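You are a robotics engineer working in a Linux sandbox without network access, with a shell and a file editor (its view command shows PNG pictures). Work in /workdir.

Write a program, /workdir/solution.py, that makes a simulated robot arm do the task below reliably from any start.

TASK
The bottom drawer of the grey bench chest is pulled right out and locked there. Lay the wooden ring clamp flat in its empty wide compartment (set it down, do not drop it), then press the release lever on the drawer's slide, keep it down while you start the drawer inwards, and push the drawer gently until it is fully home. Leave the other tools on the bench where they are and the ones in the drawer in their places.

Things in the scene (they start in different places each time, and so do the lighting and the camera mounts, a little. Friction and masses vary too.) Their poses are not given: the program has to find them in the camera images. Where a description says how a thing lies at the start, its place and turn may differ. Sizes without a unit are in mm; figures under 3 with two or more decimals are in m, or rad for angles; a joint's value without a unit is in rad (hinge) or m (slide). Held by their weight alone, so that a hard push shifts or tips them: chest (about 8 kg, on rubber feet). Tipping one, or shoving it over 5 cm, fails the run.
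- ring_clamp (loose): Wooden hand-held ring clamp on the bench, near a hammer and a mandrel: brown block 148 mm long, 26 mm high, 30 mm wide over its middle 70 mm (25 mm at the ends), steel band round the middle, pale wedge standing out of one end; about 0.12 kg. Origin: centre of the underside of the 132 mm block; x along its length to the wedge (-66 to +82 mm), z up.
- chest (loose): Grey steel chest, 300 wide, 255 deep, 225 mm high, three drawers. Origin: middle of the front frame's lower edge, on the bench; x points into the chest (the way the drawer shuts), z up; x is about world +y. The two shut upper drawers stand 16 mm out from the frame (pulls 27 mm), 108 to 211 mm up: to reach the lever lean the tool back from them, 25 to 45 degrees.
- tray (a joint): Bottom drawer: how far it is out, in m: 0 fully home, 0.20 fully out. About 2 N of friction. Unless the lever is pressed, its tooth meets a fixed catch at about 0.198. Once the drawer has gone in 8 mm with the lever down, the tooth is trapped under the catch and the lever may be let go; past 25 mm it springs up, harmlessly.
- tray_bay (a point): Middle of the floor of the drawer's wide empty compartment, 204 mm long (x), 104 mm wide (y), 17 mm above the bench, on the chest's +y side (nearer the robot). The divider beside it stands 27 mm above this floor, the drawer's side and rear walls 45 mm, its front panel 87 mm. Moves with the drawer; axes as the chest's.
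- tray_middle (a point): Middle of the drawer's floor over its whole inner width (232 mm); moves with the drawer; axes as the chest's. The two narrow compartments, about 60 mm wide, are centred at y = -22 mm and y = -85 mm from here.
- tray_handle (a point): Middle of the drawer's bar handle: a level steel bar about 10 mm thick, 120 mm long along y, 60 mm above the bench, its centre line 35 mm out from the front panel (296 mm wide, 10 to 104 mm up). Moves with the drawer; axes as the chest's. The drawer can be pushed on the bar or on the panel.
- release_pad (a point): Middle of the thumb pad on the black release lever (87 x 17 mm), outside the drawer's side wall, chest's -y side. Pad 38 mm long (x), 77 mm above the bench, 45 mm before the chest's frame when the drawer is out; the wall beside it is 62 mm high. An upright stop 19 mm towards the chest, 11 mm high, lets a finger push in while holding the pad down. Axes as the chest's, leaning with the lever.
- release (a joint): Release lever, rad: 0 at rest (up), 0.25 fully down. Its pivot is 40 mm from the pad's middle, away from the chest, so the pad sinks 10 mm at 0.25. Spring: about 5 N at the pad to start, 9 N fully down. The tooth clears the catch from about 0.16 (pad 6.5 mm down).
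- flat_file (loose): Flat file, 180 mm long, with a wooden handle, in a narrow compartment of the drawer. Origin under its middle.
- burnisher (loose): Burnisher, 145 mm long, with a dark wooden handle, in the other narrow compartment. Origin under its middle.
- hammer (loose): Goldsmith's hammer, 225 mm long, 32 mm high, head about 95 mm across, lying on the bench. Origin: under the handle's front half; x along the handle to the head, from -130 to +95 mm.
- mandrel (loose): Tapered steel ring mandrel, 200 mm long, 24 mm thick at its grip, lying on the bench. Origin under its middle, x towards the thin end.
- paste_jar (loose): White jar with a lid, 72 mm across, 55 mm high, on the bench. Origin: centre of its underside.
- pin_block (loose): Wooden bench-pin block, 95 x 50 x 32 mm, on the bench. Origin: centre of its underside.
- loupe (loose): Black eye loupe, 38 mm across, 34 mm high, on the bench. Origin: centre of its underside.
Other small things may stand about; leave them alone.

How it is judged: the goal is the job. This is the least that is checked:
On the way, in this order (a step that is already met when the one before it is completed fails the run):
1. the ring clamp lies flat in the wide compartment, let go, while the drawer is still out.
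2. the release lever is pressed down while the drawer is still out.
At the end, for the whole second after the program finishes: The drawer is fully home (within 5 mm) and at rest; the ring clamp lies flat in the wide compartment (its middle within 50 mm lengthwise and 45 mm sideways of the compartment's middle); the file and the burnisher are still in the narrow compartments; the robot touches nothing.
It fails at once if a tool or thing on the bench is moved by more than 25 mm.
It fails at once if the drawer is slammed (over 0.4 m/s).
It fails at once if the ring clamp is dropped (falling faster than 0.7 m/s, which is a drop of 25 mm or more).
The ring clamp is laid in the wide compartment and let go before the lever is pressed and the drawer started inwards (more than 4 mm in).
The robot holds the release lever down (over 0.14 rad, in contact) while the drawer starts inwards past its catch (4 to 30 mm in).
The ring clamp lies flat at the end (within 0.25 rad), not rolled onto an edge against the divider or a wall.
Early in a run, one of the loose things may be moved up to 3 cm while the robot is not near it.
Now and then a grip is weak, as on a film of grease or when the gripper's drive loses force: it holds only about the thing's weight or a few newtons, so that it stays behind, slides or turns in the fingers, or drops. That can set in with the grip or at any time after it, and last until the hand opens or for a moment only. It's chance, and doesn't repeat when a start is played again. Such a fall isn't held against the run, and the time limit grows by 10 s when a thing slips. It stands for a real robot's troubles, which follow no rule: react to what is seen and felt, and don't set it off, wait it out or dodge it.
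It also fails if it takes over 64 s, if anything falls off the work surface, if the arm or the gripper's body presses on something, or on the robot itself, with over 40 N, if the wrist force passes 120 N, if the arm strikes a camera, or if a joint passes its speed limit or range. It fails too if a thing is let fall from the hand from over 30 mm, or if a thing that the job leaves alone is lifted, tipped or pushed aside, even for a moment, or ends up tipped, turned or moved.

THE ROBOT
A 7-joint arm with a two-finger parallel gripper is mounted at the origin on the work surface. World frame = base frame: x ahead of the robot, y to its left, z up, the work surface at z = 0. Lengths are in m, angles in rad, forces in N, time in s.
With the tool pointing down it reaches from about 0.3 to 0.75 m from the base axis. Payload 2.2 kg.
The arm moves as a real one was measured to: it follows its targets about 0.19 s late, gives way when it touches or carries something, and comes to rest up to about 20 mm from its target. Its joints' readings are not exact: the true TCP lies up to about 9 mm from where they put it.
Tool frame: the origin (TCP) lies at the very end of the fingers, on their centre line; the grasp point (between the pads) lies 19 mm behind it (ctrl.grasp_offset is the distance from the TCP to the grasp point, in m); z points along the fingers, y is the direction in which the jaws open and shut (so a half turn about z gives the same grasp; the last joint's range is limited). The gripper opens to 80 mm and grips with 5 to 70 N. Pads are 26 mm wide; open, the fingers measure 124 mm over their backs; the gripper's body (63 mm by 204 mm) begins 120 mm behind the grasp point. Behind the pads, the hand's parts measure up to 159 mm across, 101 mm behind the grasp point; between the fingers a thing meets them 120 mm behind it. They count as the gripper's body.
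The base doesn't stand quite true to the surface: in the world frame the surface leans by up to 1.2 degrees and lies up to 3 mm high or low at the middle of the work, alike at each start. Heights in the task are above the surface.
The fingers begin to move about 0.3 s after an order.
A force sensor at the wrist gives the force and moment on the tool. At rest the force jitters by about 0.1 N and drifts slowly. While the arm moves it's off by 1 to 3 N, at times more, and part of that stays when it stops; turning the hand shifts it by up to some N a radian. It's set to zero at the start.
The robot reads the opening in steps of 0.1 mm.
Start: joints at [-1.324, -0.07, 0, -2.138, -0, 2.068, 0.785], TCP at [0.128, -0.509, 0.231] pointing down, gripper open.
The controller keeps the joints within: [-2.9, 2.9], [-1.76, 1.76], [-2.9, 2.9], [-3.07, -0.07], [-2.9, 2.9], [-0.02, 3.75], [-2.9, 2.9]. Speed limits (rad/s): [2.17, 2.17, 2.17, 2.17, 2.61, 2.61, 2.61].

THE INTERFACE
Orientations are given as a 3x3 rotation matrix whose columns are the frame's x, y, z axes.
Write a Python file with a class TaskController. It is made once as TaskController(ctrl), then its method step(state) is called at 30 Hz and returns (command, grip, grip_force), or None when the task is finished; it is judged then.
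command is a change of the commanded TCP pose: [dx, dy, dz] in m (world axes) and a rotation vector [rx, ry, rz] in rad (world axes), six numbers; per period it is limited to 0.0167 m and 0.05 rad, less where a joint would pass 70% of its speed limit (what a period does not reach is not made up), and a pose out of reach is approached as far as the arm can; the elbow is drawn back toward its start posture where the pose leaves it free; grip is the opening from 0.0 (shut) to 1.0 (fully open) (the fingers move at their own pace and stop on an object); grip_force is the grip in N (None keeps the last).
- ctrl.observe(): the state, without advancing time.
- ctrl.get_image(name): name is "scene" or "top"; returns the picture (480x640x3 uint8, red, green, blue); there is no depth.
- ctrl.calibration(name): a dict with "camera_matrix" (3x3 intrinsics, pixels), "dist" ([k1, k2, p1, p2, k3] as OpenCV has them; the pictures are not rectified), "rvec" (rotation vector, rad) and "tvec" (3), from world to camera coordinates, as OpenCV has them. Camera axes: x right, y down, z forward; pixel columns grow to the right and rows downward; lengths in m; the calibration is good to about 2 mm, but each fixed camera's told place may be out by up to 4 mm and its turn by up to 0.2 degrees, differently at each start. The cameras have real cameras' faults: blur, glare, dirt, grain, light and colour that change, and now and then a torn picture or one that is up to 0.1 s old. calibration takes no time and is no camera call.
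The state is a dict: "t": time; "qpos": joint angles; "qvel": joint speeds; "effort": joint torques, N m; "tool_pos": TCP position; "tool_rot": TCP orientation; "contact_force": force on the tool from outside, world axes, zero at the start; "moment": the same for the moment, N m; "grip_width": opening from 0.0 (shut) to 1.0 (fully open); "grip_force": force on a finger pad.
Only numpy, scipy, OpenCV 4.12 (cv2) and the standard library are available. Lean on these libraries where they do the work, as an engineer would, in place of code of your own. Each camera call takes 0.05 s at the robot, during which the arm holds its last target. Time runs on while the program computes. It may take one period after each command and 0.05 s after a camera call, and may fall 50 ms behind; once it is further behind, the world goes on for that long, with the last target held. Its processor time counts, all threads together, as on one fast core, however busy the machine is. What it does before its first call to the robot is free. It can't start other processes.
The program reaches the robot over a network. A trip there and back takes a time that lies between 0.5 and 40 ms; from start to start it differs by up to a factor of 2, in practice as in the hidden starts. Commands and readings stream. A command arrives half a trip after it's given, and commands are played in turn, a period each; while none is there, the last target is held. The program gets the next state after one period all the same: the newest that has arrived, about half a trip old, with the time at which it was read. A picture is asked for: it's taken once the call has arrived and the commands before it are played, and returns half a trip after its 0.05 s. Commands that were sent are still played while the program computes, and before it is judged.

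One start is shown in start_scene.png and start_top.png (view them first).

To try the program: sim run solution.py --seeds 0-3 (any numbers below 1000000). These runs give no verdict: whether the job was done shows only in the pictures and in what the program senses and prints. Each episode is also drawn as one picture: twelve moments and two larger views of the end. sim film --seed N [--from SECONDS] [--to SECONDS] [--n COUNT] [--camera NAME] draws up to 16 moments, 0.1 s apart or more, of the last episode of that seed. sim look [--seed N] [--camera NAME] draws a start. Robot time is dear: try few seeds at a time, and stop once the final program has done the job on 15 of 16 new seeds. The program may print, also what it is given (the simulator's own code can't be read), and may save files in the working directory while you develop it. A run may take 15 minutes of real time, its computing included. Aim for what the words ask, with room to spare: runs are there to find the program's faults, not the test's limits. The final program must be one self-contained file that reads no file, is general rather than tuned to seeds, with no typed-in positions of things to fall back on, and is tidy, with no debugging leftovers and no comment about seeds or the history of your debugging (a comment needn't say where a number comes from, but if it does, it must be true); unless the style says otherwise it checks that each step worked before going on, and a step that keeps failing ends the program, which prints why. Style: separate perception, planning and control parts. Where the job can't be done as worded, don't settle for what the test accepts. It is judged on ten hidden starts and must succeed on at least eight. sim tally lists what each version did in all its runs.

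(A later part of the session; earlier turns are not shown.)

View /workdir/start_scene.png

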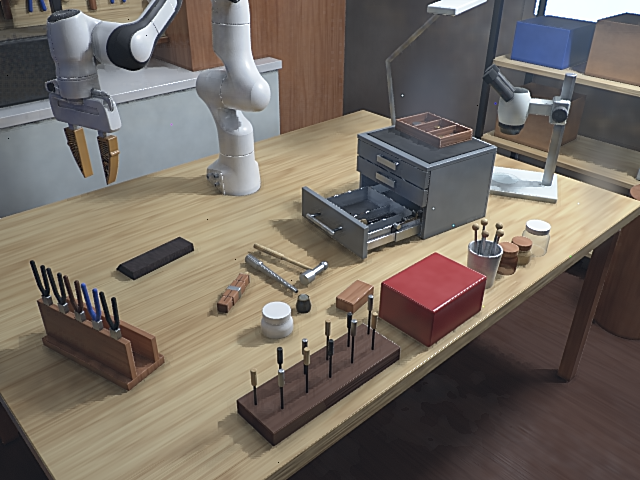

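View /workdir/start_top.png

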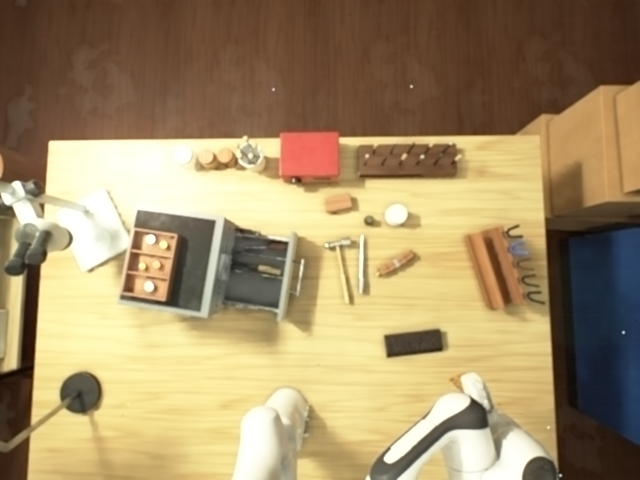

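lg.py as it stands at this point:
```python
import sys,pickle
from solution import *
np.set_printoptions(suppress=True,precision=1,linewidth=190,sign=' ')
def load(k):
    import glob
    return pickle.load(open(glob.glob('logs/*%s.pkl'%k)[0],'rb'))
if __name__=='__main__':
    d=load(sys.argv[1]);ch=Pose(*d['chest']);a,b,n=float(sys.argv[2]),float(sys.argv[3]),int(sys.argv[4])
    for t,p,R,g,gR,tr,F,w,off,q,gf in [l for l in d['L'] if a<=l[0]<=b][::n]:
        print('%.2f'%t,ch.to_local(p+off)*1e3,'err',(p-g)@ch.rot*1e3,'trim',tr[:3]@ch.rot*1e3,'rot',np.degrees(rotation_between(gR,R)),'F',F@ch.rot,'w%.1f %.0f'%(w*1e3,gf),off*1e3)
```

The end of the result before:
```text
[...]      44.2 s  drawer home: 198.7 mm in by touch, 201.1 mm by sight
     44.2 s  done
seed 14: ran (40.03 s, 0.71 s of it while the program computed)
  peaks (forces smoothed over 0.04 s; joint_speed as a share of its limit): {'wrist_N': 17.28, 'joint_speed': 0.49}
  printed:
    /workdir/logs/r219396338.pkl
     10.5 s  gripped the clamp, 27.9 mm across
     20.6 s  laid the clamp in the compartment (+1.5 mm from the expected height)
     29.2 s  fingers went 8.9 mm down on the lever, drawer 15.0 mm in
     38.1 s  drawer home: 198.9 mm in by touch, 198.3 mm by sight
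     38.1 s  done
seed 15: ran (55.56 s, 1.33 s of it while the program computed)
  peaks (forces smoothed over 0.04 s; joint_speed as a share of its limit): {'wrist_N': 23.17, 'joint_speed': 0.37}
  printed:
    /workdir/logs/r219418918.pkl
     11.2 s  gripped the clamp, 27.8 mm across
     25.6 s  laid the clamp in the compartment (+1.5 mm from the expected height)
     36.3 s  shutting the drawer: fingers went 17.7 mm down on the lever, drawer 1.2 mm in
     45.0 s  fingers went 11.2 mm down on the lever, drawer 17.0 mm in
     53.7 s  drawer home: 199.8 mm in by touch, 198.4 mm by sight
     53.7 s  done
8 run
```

```bash
cd /workdir; f(){ python3 lg.py $@ | sed 's/trim \[[^]]*\]//;s/rot \[[^]]*\]//'; }; f 4388 25.6 29.6 4; echo; f 3952 27 29.7 3; echo;  f 8918 32.2 36.3 4; echo; f 8541 14 17 4;echo; f 6338 25.5 29.2 4
```

```bash
cd /workdir; python3 ov.py 4388 3952 8918 8541; python3 lg.py 8918 11 26 10 | cut -c1-150
```

View /tmp/a.png

```text
25.62 [ -35.9 -128.    95.8] err [ 1.2 -2.1  1.8]   F [-0.1 -3.  -0.2] w0.4 0 [ 2.8  2.4  0.4]
25.75 [ -35.7 -128.4   95.6] err [ 1.4 -2.5  1.5]   F [-0.2 -2.6 -0.4] w0.4 0 [ 2.8  2.4  0.4]
25.88 [ -35.5 -128.7   95.3] err [ 1.5 -2.8  2.1]   F [-0.1 -2.7 -0.3] w0.4 0 [ 2.8  2.4  0.4]
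26.02 [ -35.4 -129.    95.1] err [ 1.7 -3.1  5.2]   F [ 0.1 -2.7 -0.2] w0.4 0 [ 2.8  2.4  0.4]
26.15 [ -35.5 -129.2   94.2] err [ 1.6 -3.4  7.7]   F [-0.1 -3.  -0.1] w0.4 0 [ 2.8  2.4  0.4]
26.28 [ -35.9 -128.7   91.4] err [ 1.2 -2.9  8.2]   F [-0.2 -2.6 -0.2] w0.4 0 [ 2.8  2.4  0.4]
26.42 [ -36.5 -127.7   87.7] err [ 0.7 -1.8  7.8]   F [-0.1 -2.8 -0. ] w0.4 0 [ 2.8  2.4  0.4]
26.55 [ -36.6 -126.8   84.5] err [ 0.5 -1.   8. ]   F [-0.1 -2.5  1.2] w0.4 1 [ 2.8  2.4  0.4]
26.68 [ -36.3 -126.1   83.5] err [ 0.8 -0.3 11. ]   F [-0.4 -2.4  2.5] w0.4 2 [ 2.8  2.4  0.4]
26.82 [ -36.4 -126.    83.1] err [ 0.8 -0.7 15.2]   F [-0.9 -0.8  3.3] w0.4 3 [ 2.8  2.4  0.4]
26.95 [ -35.8 -123.    80.3] err [  1.5   0.9  17.1]   F [-0.3 -0.9  3.7] w0.4 2 [ 2.8  2.4  0.4]
27.08 [ -35.3 -122.6   77.8] err [  2.    0.2  19.3]   F [-0.9 -0.9  6.8] w0.4 3 [ 2.8  2.4  0.4]
27.22 [ -35.5 -122.6   76.8] err [ 1.7 -0.8 22.9]   F [-0.3 -1.2  7.2] w0.4 3 [ 2.8  2.4  0.4]
27.35 [ -35.4 -122.4   75.1] err [ 1.9 -1.5 25.1]   F [-0.6 -1.1  9.9] w0.4 4 [ 2.8  2.4  0.4]
27.48 [ -35.4 -122.5   74.7] err [ 1.9 -2.7 27.2]   F [-0.4 -0.9 11.2] w0.4 4 [ 2.8  2.4  0.4]
27.62 [ -35.4 -122.2   74. ] err [ 1.9 -3.5 28.4]   F [-0.3 -1.1 11.8] w0.4 4 [ 2.8  2.4  0.4]
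27.75 [ -35.4 -122.2   73.6] err [ 1.9 -4.5 29.3]   F [-0.4 -1.1 13.1] w0.4 5 [ 2.8  2.4  0.4]
27.88 [ -35.5 -122.    73.1] err [-0.8 -5.2 29.9]   F [ 0.1 -1.6 12.8] w0.4 5 [ 2.8  2.4  0.4]
28.02 [ -35.1 -121.7   72.5] err [-3.1 -5.8 30.2]   F [-1.  -1.1 13.9] w0.4 5 [ 2.8  2.4  0.4]
28.15 [ -34.6 -122.    72.1] err [-5.3 -7.1 30. ]   F [-2.6 -0.7 15.3] w0.4 5 [ 2.8  2.4  0.4]
28.28 [ -34.2 -122.1   71.9] err [-7.6 -8.6 29. ]   F [-3.8 -0.3 16.4] w0.4 6 [ 2.8  2.4  0.4]
28.42 [ -33.9 -122.1   71.6] err [ -9.9 -10.2  27.6]   F [-4.9  0.1 16.7] w0.4 6 [ 2.8  2.4  0.4]
28.55 [ -33.5 -122.1   71.5] err [-12.1 -11.9  25.9]   F [-6.3  0.3 17.6] w0.4 6 [ 2.8  2.4  0.4]
28.68 [ -32.5 -120.9   70.6] err [-13.9 -12.5  24.6]   F [-5.1 -0.5 13.5] w0.4 5 [ 2.8  2.4  0.4]
28.82 [ -30.2 -117.9   67.9] err [-14.2 -10.6  23.7]   F [-3.2 -1.5  8.8] w0.4 3 [ 2.8  2.4  0.4]
28.95 [ -26.6 -112.4   62.1] err [-13.2  -5.6  21.9]   F [-1.2 -1.6  4.5] w0.4 2 [ 2.8  2.4  0.4]
29.08 [ -22.8 -108.1   55.3] err [-12.2  -2.   19.2]   F [-1.8 -1.2  5.1] w0.4 2 [ 2.8  2.4  0.4]
29.22 [ -21.1 -105.7   50.9] err [-5.  -1.1 18.7]   F [-2.9  1.1  6.3] w0.4 3 [ 2.8  2.4  0.4]
29.35 [ -19.6 -104.4   48.1] err [-3.4 -1.6 19.9]   F [-2.8  0.5  8.7] w0.4 4 [ 2.8  2.4  0.4]
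29.48 [ -19.8 -104.    47.5] err [-3.6 -3.  22.6]   F [-1.7 -0.2  9.2] w0.4 3 [ 2.8  2.4  0.4]

27.00 [ -37.2 -127.9   92. ] err [-0. -2. -2.]   F [ 0.3 -1.   0.2] w0.4 0 [-3.9 -0.5 -0.1]
27.10 [ -37.1 -127.7   91.7] err [ 0.  -1.8 -2.3]   F [ 0.2 -0.9  0.1] w0.4 0 [-3.9 -0.5 -0.1]
27.20 [ -37.  -127.6   91.5] err [ 0.2 -1.7 -2.5]   F [ 0.1 -0.9  0.2] w0.4 0 [-3.9 -0.5 -0.1]
27.30 [ -36.9 -127.5   91.5] err [ 0.3 -1.6 -2.6]   F [ 0.1 -0.9  0.2] w0.4 0 [-3.9 -0.5 -0.1]
27.40 [ -36.8 -127.5   91.5] err [ 0.4 -1.6 -0.9]   F [ 0.2 -0.9  0.1] w0.4 0 [-3.9 -0.5 -0.1]
27.50 [ -36.8 -127.4   91.7] err [ 0.4 -1.5  1.8]   F [ 0.  -1.1  0.2] w0.4 0 [-3.9 -0.5 -0.1]
27.60 [ -36.9 -127.2   91.6] err [ 0.3 -1.4  4.2]   F [-0.2 -1.   0.3] w0.4 0 [-3.9 -0.5 -0.1]
27.70 [ -37.  -126.8   90.4] err [ 0.2 -0.9  5.5]   F [ 0.2 -1.1  0.3] w0.4 0 [-3.9 -0.5 -0.1]
27.80 [ -37.3 -125.8   88.5] err [-0.1  0.   6.1]   F [ 0.2 -0.7  0.4] w0.4 0 [-3.9 -0.5 -0.1]
27.90 [ -37.4 -124.8   86.5] err [-0.2  1.1  6.6]   F [ 0.3 -1.   0.4] w0.4 0 [-3.9 -0.5 -0.1]
28.00 [ -37.5 -124.    84.8] err [-0.3  1.9  7.4]   F [ 0.6 -1.   0.6] w0.4 0 [-3.9 -0.5 -0.1]
28.10 [ -37.4 -124.1   84.1] err [-0.2  1.8  9.2]   F [ 0.2 -1.1  2. ] w0.4 1 [-3.9 -0.5 -0.1]
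28.20 [ -37.4 -124.2   83.9] err [-0.1  1.7 11.5]   F [ 0.1 -0.8  2.1] w0.4 1 [-3.9 -0.5 -0.1]
28.30 [ -37.4 -124.1   83.7] err [-0.1  1.7 14.8]   F [ 0.2 -0.9  3. ] w0.4 1 [-3.9 -0.5 -0.1]
28.40 [ -37.4 -124.    83.2] err [-0.   1.7 17.8]   F [-0.  -0.4  3.7] w0.4 2 [-3.9 -0.5 -0.1]
28.50 [ -37.1 -124.    82.1] err [  0.2   1.5  20.3]   F [ 0.4 -0.6  4.3] w0.4 2 [-3.9 -0.5 -0.1]
28.60 [ -36.7 -124.    80.4] err [  0.7   1.3  22. ]   F [ 0.4 -0.6  4.9] w0.4 3 [-3.9 -0.5 -0.1]
28.70 [ -36.3 -124.1   78.8] err [  1.    1.   23.9]   F [-0.6 -0.4  6.9] w0.4 4 [-3.9 -0.5 -0.1]
28.80 [ -36.5 -124.    78.1] err [  0.9   0.8  26.7]   F [-0.4 -0.4  8.3] w0.4 4 [-3.9 -0.5 -0.1]
28.90 [ -36.4 -124.1   77.7] err [  1.    0.5  29.8]   F [-0.8 -0.2  9.9] w0.4 5 [-3.9 -0.5 -0.1]
29.00 [ -36.5 -124.1   77.3] err [ 1.  -0.2 32.9]   F [-0.9  4.1 12.5] w0.4 6 [-3.9 -0.5 -0.1]
29.10 [ -35.6 -120.8   75. ] err [  1.8   1.   33.7]   F [ 0.3  2.7  8.6] w0.4 4 [-3.9 -0.5 -0.1]
29.20 [ -34.7 -117.5   70.3] err [  2.7   2.5  31.8]   F [-0.3  3.8 11.3] w0.4 5 [-3.9 -0.5 -0.1]
29.30 [ -34.  -114.9   67.3] err [  3.5   3.   30.2]   F [  0.2   3.5  11.1] w0.4 5 [-3.9 -0.5 -0.1]
29.40 [ -33.8 -113.1   65.1] err [  3.7   2.8  29.9]   F [  0.4   3.6  11.2] w0.4 5 [-3.9 -0.5 -0.1]
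29.50 [ -33.7 -111.6   63.1] err [  3.8   2.3  29.4]   F [  0.5   4.1  12.3] w0.4 6 [-3.9 -0.5 -0.1]
29.60 [ -33.6 -110.1   61.2] err [ 0.2  0.  -0.2]   F [  0.7   4.3  12.8] w0.4 6 [-3.9 -0.5 -0.1]

32.23 [ -37.9 -127.9   93.8] err [ 0.4 -1.9 -0.3]   F [-2.5  1.3 -0.3] w0.4 0 [ 1.3  3.1  2.4]
32.36 [ -37.7 -127.6   93.3] err [ 0.6 -1.5 -0.8]   F [-2.6  1.6 -0.6] w0.4 0 [ 1.3  3.1  2.4]
32.49 [ -37.5 -127.4   92.9] err [ 0.8 -1.3 -1.1]   F [-2.4  1.5 -0.7] w0.4 0 [ 1.3  3.1  2.4]
32.62 [ -37.3 -127.3   92.8] err [ 0.9 -1.2 -1.3]   F [-2.5  1.5 -0.6] w0.4 0 [ 1.3  3.1  2.4]
32.76 [ -37.2 -127.3   92.8] err [ 1.  -1.3  1.2]   F [-2.4  1.5 -0.6] w0.4 0 [ 1.3  3.1  2.4]
32.89 [ -37.3 -127.4   92.6] err [ 1.  -1.3  4.4]   F [-2.3  1.6 -0.5] w0.4 0 [ 1.3  3.1  2.4]
33.02 [ -37.7 -126.7   91.3] err [ 0.6 -0.6  6.4]   F [-2.   1.3 -0.4] w0.4 0 [ 1.3  3.1  2.4]
33.16 [ -38.2 -125.4   89.2] err [ 0.1  0.7  7.6]   F [-2.3  1.7 -0.2] w0.4 0 [ 1.3  3.1  2.4]
33.29 [ -38.7 -124.1   87.1] err [-0.3  1.9  8.9]   F [-2.5  1.6 -0.3] w0.4 0 [ 1.3  3.1  2.4]
33.42 [ -38.7 -123.9   85.6] err [-0.3  2.1 10.7]   F [-2.2  1.5  1.4] w0.4 1 [ 1.3  3.1  2.4]
33.56 [ -38.1 -122.9   84.7] err [  0.3   2.2  14.4]   F [-2.9  3.3  2.6] w0.4 1 [ 1.3  3.1  2.4]
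33.69 [ -37.7 -122.    83.1] err [  0.7   2.   17.5]   F [-3.2  3.6  3.3] w0.4 2 [ 1.3  3.1  2.4]
33.83 [ -37.1 -120.3   80.1] err [  1.4   2.3  19.2]   F [-2.9  3.8  3.3] w0.4 2 [ 1.3  3.1  2.4]
33.96 [ -36.6 -118.5   76.3] err [  1.9   2.7  19.6]   F [-2.6  4.1  4.2] w0.4 3 [ 1.3  3.1  2.4]
34.09 [ -36.2 -116.4   72.9] err [  2.3   2.9  20.1]   F [-2.9  4.8  5.4] w0.4 3 [ 1.3  3.1  2.4]
34.23 [ -36.2 -114.3   70.2] err [  2.3   2.9  21.5]   F [-2.3  5.1  6. ] w0.4 3 [ 1.3  3.1  2.4]
34.36 [ -36.3 -112.3   67.3] err [  2.2   2.8  22.6]   F [-2.1  5.1  6.7] w0.4 4 [ 1.3  3.1  2.4]
34.49 [ -36.5 -110.    64.2] err [-0.6  2.8 23.5]   F [-1.9  5.7  7.2] w0.4 4 [ 1.3  3.1  2.4]
34.62 [ -36.4 -107.3   60.7] err [-3.1  2.8 24. ]   F [-2.9  6.2  6.8] w0.4 4 [ 1.3  3.1  2.4]
34.76 [ -37.9 -103.7   52.7] err [-7.3  3.9 19.9]   F [-3.5  3.9  1. ] w0.4 1 [ 1.3  3.1  2.4]
34.89 [ -37.2 -101.2   43.8] err [-9.3  4.5 15. ]   F [-3.4  5.2  2.6] w0.4 3 [ 1.3  3.1  2.4]
35.02 [-34.8 -98.8  38.4] err [-9.5  4.8 13.7]   F [-3.7  5.6  3. ] w0.4 3 [ 1.3  3.1  2.4]
35.16 [-32.4 -97.1  35.1] err [-9.7  4.  14.4]   F [-3.9  5.3  3.1] w0.4 2 [ 1.3  3.1  2.4]
35.29 [-29.6 -95.5  31.7] err [-9.6  3.5 14.9]   F [-3.7  5.   2.7] w0.4 2 [ 1.3  3.1  2.4]
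35.42 [-26.8 -93.3  27.4] err [-9.4  3.7 14.6]   F [-2.8  4.1  1.6] w0.4 2 [ 1.3  3.1  2.4]
35.56 [-24.4 -92.5  24.2] err [-9.7  2.7 15.4]   F [-4.6  5.9  7.7] w0.4 5 [ 1.3  3.1  2.4]
35.69 [-23.4 -92.6  24.1] err [-11.3   0.3  19.2]   F [-6.7  5.6  8.7] w0.4 5 [ 1.3  3.1  2.4]
35.83 [-22.9 -92.6  23.7] err [-13.5  -2.2  21.8]   F [-7.6  5.7 10.5] w0.4 6 [ 1.3  3.1  2.4]
35.96 [-22.4 -92.6  23.3] err [-15.7  -4.8  23. ]   F [-9.1  6.2 13. ] w0.4 8 [ 1.3  3.1  2.4]
36.09 [-21.9 -92.6  23.1] err [-5.8 -7.5 23.2]   F [-10.3   5.9  14.6] w0.4 8 [ 1.3  3.1  2.4]
36.23 [-22.2 -92.5  23.2] err [-6.2 -9.6 23.3]   F [-7.4  4.1 13.4] w0.4 7 [ 1.3  3.1  2.4]

14.00 [-149.9   73.3  147.4] err [-4.8 11.   2.4]   F [ 0.7 -4.  -0.9] w27.8 30 [ 3.4  2.3  1.7]
14.13 [-145.3   72.8  147.3] err [-0.2 10.5  2.3]   F [-0.6 -4.  -1.3] w27.8 30 [ 3.4  2.3  1.7]
14.27 [-146.1   70.8  146.6] err [-0.9  8.5  1.6]   F [-0.8 -4.1 -1.4] w27.8 30 [ 3.4  2.3  1.7]
14.40 [-147.9   68.2  145.8] err [-2.7  5.9  0.8]   F [-0.7 -4.4 -1.3] w27.8 30 [ 3.4  2.3  1.7]
14.53 [-148.7   65.7  145.2] err [-3.5  3.4  0.2]   F [-0.9 -4.5 -1.8] w27.8 30 [ 3.4  2.3  1.7]
14.67 [-147.8   63.7  144.7] err [-2.7  1.4 -0.3]   F [-1.  -4.4 -1.7] w27.8 30 [ 3.4  2.3  1.7]
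14.80 [-146.1   62.3  144.5] err [-1.   0.  -0.5]   F [-1.1 -4.3 -1.5] w27.8 30 [ 3.4  2.3  1.7]
14.93 [-144.6   61.6  144.4] err [ 0.5 -0.6 -0.6]   F [-1.  -4.  -1.3] w27.8 30 [ 3.4  2.3  1.7]
15.07 [-143.9   61.4  144.5] err [ 0.9 -0.9 -0.4]   F [-0.9 -3.9 -1.4] w27.8 30 [ 3.4  2.3  1.7]
15.52 [-143.8   61.   144.7] err [-6.5 -1.2  1.1]   F [-0.7 -4.1 -1.3] w27.8 30 [ 3.4  2.3  1.7]
15.65 [-142.7   61.   144.7] err [-19.2  -1.1   3.6]   F [-1.7 -4.2 -1.4] w27.8 30 [ 3.4  2.3  1.7]
15.78 [-136.    61.8  144. ] err [-27.9  -0.2   5.7]   F [-1.5 -4.7 -1.3] w27.8 30 [ 3.4  2.3  1.7]
15.92 [-122.6   63.   142. ] err [-27.2   1.1   6. ]   F [-1.1 -4.  -1.5] w27.8 30 [ 3.4  2.3  1.7]
16.05 [-106.8   63.9  139.2] err [-16.5   2.1   4.2]   F [-0.5 -4.2 -1. ] w27.8 30 [ 3.4  2.3  1.7]
16.18 [-101.6   63.6  136. ] err [ 0.  -0.1 -2.5]   F [-6.9 -3.8 -0.2] w27.8 30 [ 3.4  2.3  1.7]
16.32 [-102.1   63.   134.2] err [ -0.5  -0.7 -12.1]   F [-1.1 -4.2 -1.9] w27.8 30 [ 3.4  2.3  1.7]
16.45 [-102.    61.5  135.4] err [  1.8  -2.1 -12.5]   F [-1.9 -3.9 -1.8] w27.8 30 [ 3.4  2.3  1.7]
16.58 [-102.    58.2  138.4] err [15.  -4.9 -8.6]   F [-2.5 -4.2 -1.3] w27.8 30 [ 3.4  2.3  1.7]
16.72 [-103.3   56.   141.4] err [30.7 -6.3 -4.4]   F [ 0.2 -4.4 -1.3] w27.8 30 [ 3.4  2.3  1.7]
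16.85 [-111.8   52.5  144.3] err [33.  -9.3 -0.7]   F [ 0.2 -4.3 -1. ] w27.8 30 [ 3.4  2.3  1.7]
16.98 [-127.    51.1  145.7] err [ 18.3 -10.7   0.6]   F [-1.5 -4.7 -1.1] w27.8 30 [ 3.4  2.3  1.7]

25.50 [ -37.  -127.2   91.9] err [ 0.4 -1.2  1.2]   F [ 1.2 -0.3  0.1] w0.4 0 [ 0.3  1.5  1.1]
25.63 [ -37.2 -127.1   91.6] err [ 0.3 -1.1  4.2]   F [ 1.1 -0.3  0.4] w0.4 0 [ 0.3  1.5  1.1]
25.77 [ -37.6 -126.3   89.7] err [-0.1 -0.3  5.7]   F [ 1.1 -0.2  0.2] w0.4 0 [ 0.3  1.5  1.1]
25.90 [ -37.8 -125.    87.3] err [-0.3  0.9  6.6]   F [ 1.1 -0.4  0.2] w0.4 0 [ 0.3  1.5  1.1]
26.03 [ -37.9 -123.8   85.1] err [-0.4  2.1  7.7]   F [ 1.  -0.3  0.5] w0.4 0 [ 0.3  1.5  1.1]
26.17 [ -37.8 -122.8   83.4] err [-0.3  3.1  9.3]   F [ 1.1 -0.3  0.8] w0.4 0 [ 0.3  1.5  1.1]
26.30 [ -37.6 -122.6   81.6] err [-0.1  3.2 10.8]   F [ 0.9 -0.4  2. ] w0.4 1 [ 0.3  1.5  1.1]
26.43 [ -37.4 -122.5   80.2] err [  0.2   3.1  13.8]   F [ 0.6  0.2  3.4] w0.4 1 [ 0.3  1.5  1.1]
26.57 [ -37.2 -122.5   79. ] err [  0.4   2.7  17.3]   F [ 0.8  0.3  4.2] w0.4 1 [ 0.3  1.5  1.1]
26.70 [ -36.7 -122.4   76.6] err [  0.9   2.4  19.5]   F [ 0.7  0.2  5.2] w0.4 2 [ 0.3  1.5  1.1]
26.83 [ -36.4 -122.3   74.4] err [  1.2   1.7  22. ]   F [ 0.4  1.2  6.8] w0.4 2 [ 0.3  1.5  1.1]
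26.97 [ -36.4 -122.3   73.4] err [  1.3   0.6  25.6]   F [ 0.3  1.6  9. ] w0.4 3 [ 0.3  1.5  1.1]
27.10 [ -36.4 -122.3   72.6] err [ 1.3 -0.6 29.1]   F [  0.2   1.5  10.9] w0.4 4 [ 0.3  1.5  1.1]
27.23 [ -36.3 -122.4   72. ] err [ 1.4 -1.9 30.5]   F [-0.   2.  12.6] w0.4 5 [ 0.3  1.5  1.1]
27.37 [ -36.3 -122.2   71.4] err [ 1.4 -3.  31.2]   F [  0.3   1.4  13.2] w0.4 5 [ 0.3  1.5  1.1]
27.50 [ -36.2 -121.6   70.5] err [ 1.5 -3.6 31.4]   F [  0.5   1.6  13.6] w0.4 5 [ 0.3  1.5  1.1]
27.63 [ -36.  -121.1   69.7] err [ 0.3 -4.4 31.3]   F [  0.2   1.7  14.7] w0.4 5 [ 0.3  1.5  1.1]
27.77 [ -36.  -121.2   69.6] err [-2.3 -5.9 31.3]   F [  0.    1.9  15.1] w0.4 6 [ 0.3  1.5  1.1]
27.90 [ -35.6 -121.3   69.2] err [-4.6 -7.6 30.6]   F [-1.3  2.5 16.3] w0.4 6 [ 0.3  1.5  1.1]
28.03 [ -35.2 -121.4   68.7] err [-6.8 -9.6 29.2]   F [-2.8  2.6 17. ] w0.4 7 [ 0.3  1.5  1.1]
28.17 [ -34.6 -121.    67.4] err [ -8.9 -10.6  28.2]   F [-0.2 -0.6  9.2] w0.4 4 [ 0.3  1.5  1.1]
28.30 [ -32.7 -121.4   64.2] err [ -9.7 -10.8  27. ]   F [-1.6 -0.2 13.9] w0.4 7 [ 0.3  1.5  1.1]
28.43 [ -29.6 -121.3   64.4] err [ -9.2 -10.9  28.5]   F [-1.1 -0.5 12.6] w0.4 7 [ 0.3  1.5  1.1]
28.57 [ -27.3 -121.3   64.4] err [ -9.6 -10.6  30.1]   F [-1.  -0.9 12.6] w0.4 7 [ 0.3  1.5  1.1]
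28.70 [ -25.5 -121.3   64.4] err [-10.4 -10.2  31.5]   F [-1.2 -1.2 12.8] w0.4 7 [ 0.3  1.5  1.1]
28.83 [ -23.4 -121.2   64.3] err [-11.1  -9.7  32.9]   F [-1.4 -1.5 13.1] w0.4 7 [ 0.3  1.5  1.1]
28.97 [ -20.9 -121.2   64.2] err [-3.5 -9.  33.8]   F [-1.2 -1.6 13.9] w0.4 7 [ 0.3  1.5  1.1]
29.10 [ -18.5 -121.2   64.1] err [-1.1 -8.2 34.4]   F [ 0.3 -2.4 14. ] w0.4 7 [ 0.3  1.5  1.1]
```

```text
4388 4.5 [ 7.7 -1.1]
4388 13.8 [ 1.6 -0.8]
   held [ 0.   0.1 -9.3] [ 0.4  0.  -8.7] 0.28 1.00 pitch 0.04
4388 21.1 [ 0.8 -0. ]
4388 23.6 [ 4.3  0.7]
3952 5.3 [ 1.9  2.4]
3952 15.3 [-5.   7.2]
   held [-0.6 -0.  -3.4] [ 0.   0.  -8.9] 0.26 -1.00 pitch 0.04
3952 22.6 [-4.5  2. ]
3952 25.0 [-3.3  0.4]
8918 6.1 [ 6.8  0.3]
8918 15.6 [ 0.4  3.5]
   held [ 4.4  0.1 -7. ] [ 1.5  0.  -8.9] 0.22 1.00 pitch 0.01
8918 22.8 [ 0.8  1.9]
8918 25.6 [ 5.1 -5.2]
8541 5.8 [ 4.3  0.8]
8541 15.1 [ 2.8  2. ]
   held [-8.   0.1 -8.2] [ 0.9  0.  -9.4] 0.22 -1.00 pitch 0.01
8541 18.1 [ 2.1  2.1]
8541 26.1 [ 1.6  0.4]
11.01 [-590.2  -28.     8.4] err [-2.7 -3.5  0.1] trim [ 1.4  1.5  6.7] rot [-0.2 -0.3 -0. ] F [-2.8  1.9  0.3] w39.5 0 [ 5.1  4.3  2. ]
11.34 [-588.5  -25.7    8.4] err [-0.9 -1.2 -3.4] trim [ 2.9  3.4  6.6] rot [-0.1 -0.1  0. ] F [-3.3  1.3  0.1] w27.8 30 [ 5.1  4.3  2. ]
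11.68 [-588.2  -25.7   13.2] err [ -0.8  -1.1 -18.1] trim [ 3.1  3.9  7.2] rot [-0.3 -0.3  0. ] F [-3.1  1.7 -1.3] w27.8 30 [ 5.1  4.3  2. ]
12.01 [-589.2  -26.7   32.3] err [ -1.9  -2.1 -26.7] trim [ 4.6  5.9  8.1] rot [-0.6 -0.6 -0. ] F [-3.1  1.8 -1. ] w27.8 30 [ 5.1  4.3  2. ]
12.34 [-586.9  -22.2   70.9] err [  0.    2.6 -58.8] trim [ 5.   6.3  8.1] rot [-0.2  0.  -0. ] F [-2.7  2.4 -1.6] w27.8 30 [ 5.1  4.3  2. ]
12.68 [-586.1  -21.5  144.3] err [-3.7  2.5 -5. ] trim [ 4.8  5.2  8.1] rot [-0.6 -0.2 -0.1] F [-2.3  1.4  0.1] w27.8 30 [ 5.1  4.3  2. ]
13.01 [-575.7  -21.5  151. ] err [-37.4  -6.2   2.2] trim [ 5.9  3.2  4.4] rot [-0.2  0.1  0.5] F [-3.7  1.3 -0.6] w27.8 30 [ 5.1  4.3  2. ]
13.34 [-521.   -13.4  143.2] err [-60.3 -13.3  -4.8] trim [ 5.9  3.1  4.4] rot [ 1.1  1.4  1.2] F [-4.4  1.2 -1.1] w27.8 30 [ 5.1  4.3  2. ]
13.68 [-433.5    0.9  145.2] err [-67.3 -17.7  -2. ] trim [ 5.9  3.1  4.4] rot [ 1.1  1.5  1.4] F [-3.2  1.2 -1.6] w27.8 30 [ 5.1  4.3  2. ]
14.01 [-334.1   21.5  145.1] err [-62.4 -15.6  -1.1] trim [ 5.9  3.1  4.4] rot [ 1.1  1.6  1.5] F [-2.5  1.7 -1.3] w27.8 30 [ 5.1  4.3  2. ]
14.34 [-241.8   42.7  145.3] err [-47.8  -9.8  -0.2] trim [ 5.9  3.1  4.4] rot [ 0.8  1.6  1.5] F [-2.6  0.3 -1.1] w27.8 30 [ 5.1  4.3  2. ]
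14.68 [-173.6   58.8  145.3] err [-23.6  -2.3   0.3] trim [ 5.9  3.1  4.4] rot [ 0.4  1.5  1.4] F [-2.2  1.6 -0.7] w27.8 30 [ 5.1  4.3  2. ]
15.01 [-142.8   64.9  145. ] err [ 2.7  3.   0. ] trim [ 5.2  0.6  4.3] rot [ 0.2  1.2  1.1] F [-2.3  1.5 -0.8] w27.8 30 [ 5.1  4.3  2. ]
15.34 [-142.4   63.1  144.8] err [ 3.1  1.1 -0.2] trim [ 1.2 -1.2  4.5] rot [ 0.5  0.7  0.3] F [-2.7  1.5 -0.9] w27.8 30 [ 5.1  4.3  2. ]
15.98 [-143.3   62.2  144.7] err [-1.7  0.2  0.9] trim [-0.5 -1.5  4.6] rot [ 1.   0.3 -0.2] F [-2.9  1.5 -1. ] w27.8 30 [ 5.1  4.3  2. ]
16.32 [-134.6   62.9  144.2] err [-22.3   1.    9. ] trim [-1.  -1.8  4. ] rot [ 0.6 -0.1 -0.3] F [-3.   1.3 -1.1] w27.8 30 [ 5.1  4.3  2. ]
16.65 [-112.8   66.2  137.6] err [-1.   4.3  2.6] trim [-1.1 -4.3  1.1] rot [ 0.1 -0.3 -0. ] F [-2.4  1.6 -0.8] w27.8 30 [ 5.1  4.3  2. ]
16.98 [-114.7   64.8  133.4] err [-2.9  2.9 -1.4] trim [ 0.1 -7.3  1.2] rot [-0.1 -0.2 -0.1] F [-3.2  1.4 -0.8] w27.8 30 [ 5.1  4.3  2. ]
17.32 [-113.    62.4  132.5] err [-1.2  0.6 11.7] trim [ 2.1 -8.7  1.6] rot [-0.1 -0.2 -0. ] F [-3.1  1.8 -0.8] w27.8 30 [ 5.1  4.3  2. ]
17.65 [-110.5   58.9  117.2] err [ 1.3 -3.  21.4] trim [ 1.8 -7.7  1.6] rot [-0.  -0.2 -0. ] F [-2.5  1.7 -0.7] w27.8 30 [ 5.1  4.3  2. ]
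17.98 [-110.9   59.2   90.9] err [ 0.9 -2.7 14.2] trim [ 0.7 -4.8  1.6] rot [ 0.   0.1 -0. ] F [-2.5  1.8 -0.5] w27.8 30 [ 5.1  4.3  2. ]
18.32 [-111.7   61.8   75.2] err [-1.2 -0.1  8.3] trim [ 0.4 -3.9  1.1] rot [ 0.   0.3 -0. ] F [-3.   1.6 -1.1] w27.8 30 [ 5.1  4.3  2. ]
18.65 [-109.6   61.7   63.4] err [-3.2 -0.2 20.3] trim [ 0.3 -3.7  0.9] rot [-0.  -0.2 -0. ] F [-2.6  1.6 -0.7] w27.8 30 [ 5.1  4.3  2. ]
18.98 [-106.7   63.8   40.4] err [-0.9  2.   1. ] trim [ 0.5 -4.5  0.5] rot [-0.   0.1 -0. ] F [-3.3  1.9 -1.3] w27.8 30 [ 5.1  4.3  2. ]
19.32 [-106.8   63.8   37.8] err [-1.   1.9  1.6] trim [ 1.2 -6.3  1.4] rot [-0.   0.1 -0. ] F [-2.8  1.8 -1. ] w27.8 30 [ 5.1  4.3  2. ]
19.65 [-106.2   62.3   35.7] err [-0.3  0.4  7.9] trim [ 1.8 -7.3  1.4] rot [-0.  -0.1 -0. ] F [-2.9  1.6 -0.5] w27.8 30 [ 5.1  4.3  2. ]
19.98 [-106.2   62.6   26.7] err [-0.2  0.7  7.3] trim [ 2.  -7.7  1.4] rot [-0.  -0.1 -0. ] F [-2.8  1.6 -0.9] w27.8 30 [ 5.1  4.3  2. ]
20.32 [-105.6   61.    21.8] err [ 0.4 -1.7  0.2] trim [ 2.  -7.4  1.3] rot [-0.  -0.3 -0. ] F [-2.6  1.5 -0.8] w27.8 30 [ 4.9  4.4  1. ]
20.65 [-105.7   60.9   21.8] err [ 0.4 -1.8  0.2] trim [ 1.6 -6.   1.2] rot [-0.  -0.3  0. ] F [-2.9  1.5  0.2] w37.8 0 [ 4.9  4.4  1. ]
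20.98 [-105.8   60.9   21.8] err [ 0.3 -1.8 -2.3] trim [ 1.3 -4.4  1. ] rot [-0.1 -0.3  0. ] F [-2.9  1.5  0.2] w44.0 0 [ 4.9  4.4  1. ]
21.32 [-105.2   59.1   23.9] err [  0.7  -3.5 -23.5] trim [ 1.  -2.6  1.4] rot [-0.1 -0.6  0. ] F [-3.1  1.6 -0. ] w44.0 0 [ 4.9  4.4  1. ]
21.65 [-105.3   57.    44.4] err [  3.5  -5.6 -24.2] trim [ 0.3  1.8  3.4] rot [-0.3 -0.9  0.1] F [-2.6  1.3  0.4] w44.0 0 [ 4.9  4.4  1. ]
21.98 [-112.6   60.9   75.3] err [  6.4  -1.1 -52.7] trim [ 0.6  4.   3.5] rot [-0.7 -0.1 -0.5] F [-2.9  1.4 -0.2] w44.0 0 [ 4.9  4.4  1. ]
22.32 [-121.7   59.7  136. ] err [ 0.1 -2.1 -9. ] trim [ 1.3  4.9  3.6] rot [-0.9 -0.6 -0.8] F [-2.5  1.   1.8] w44.0 0 [ 4.9  4.4  1. ]
22.65 [-123.6   61.7  146.4] err [-1.7 -0.2  1.4] trim [ 2.6  5.9  2.1] rot [-0.9 -0.7 -0.5] F [-2.8  1.7  0.2] w44.0 0 [ 4.9  4.4  1. ]
23.22 [-125.6   66.9  146.6] err [ 5.9 -1.6 -1.6] trim [ 3.6  5.4  1.2] rot [-0.5 -0.5  0.5] F [-2.6  1.7  0.3] w44.0 0 [ 0.6  2.   1.4]
23.55 [-139.4   70.6  145.7] err [ 55.7 -22.9 -13.5] trim [ 3.5  4.9  1.5] rot [-0.2  0.4  5.7] F [-1.2  1.4 -0.2] w50.9 0 [ 0.6  2.   1.4]
23.88 [-214.7   95.7  158.3] err [ 80.3 -37.  -18.2] trim [ 3.5  4.9  1.5] rot [ 1.   1.2  7.8] F [-2.2  1.7 -0.3] w56.0 0 [ 0.6  2.   1.4]
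24.22 [-322.   138.5  180. ] err [ 70.9 -32.7 -13.5] trim [ 3.5  4.9  1.5] rot [ 1.1  0.9  7.3] F [-2.6  1.6  0.5] w56.0 0 [ 0.6  2.   1.4]
24.55 [-410.2  178.4  194.6] err [ 40.7 -15.5  -8.9] trim [ 3.5  4.9  1.5] rot [ 1.1  0.   3.8] F [-2.   2.3 -0.1] w56.0 0 [ 0.6  2.   1.4]
24.88 [-448.3  196.3  201.5] err [ 6.5  0.8 -2.7] trim [ 2.5  3.7  2.7] rot [ 0.9 -0.4 -0.2] F [-2.5  2.1  0.1] w56.0 0 [ 0.6  2.   1.4]
25.22 [-451.4  196.8  203.5] err [ 3.3  1.3 -0.7] trim [-0.6  2.4  4. ] rot [ 0.2 -0.2 -0.1] F [-1.5  1.8  0.1] w56.0 0 [ 0.6  2.   1.4]
25.55 [-456.3  197.8  204.9] err [-1.6  2.4  0.7] trim [-0.9  0.8  3.7] rot [-0.5  0.3  0.1] F [-2.1  2.   0.3] w56.0 0 [ 0.6  2.   1.4]
```

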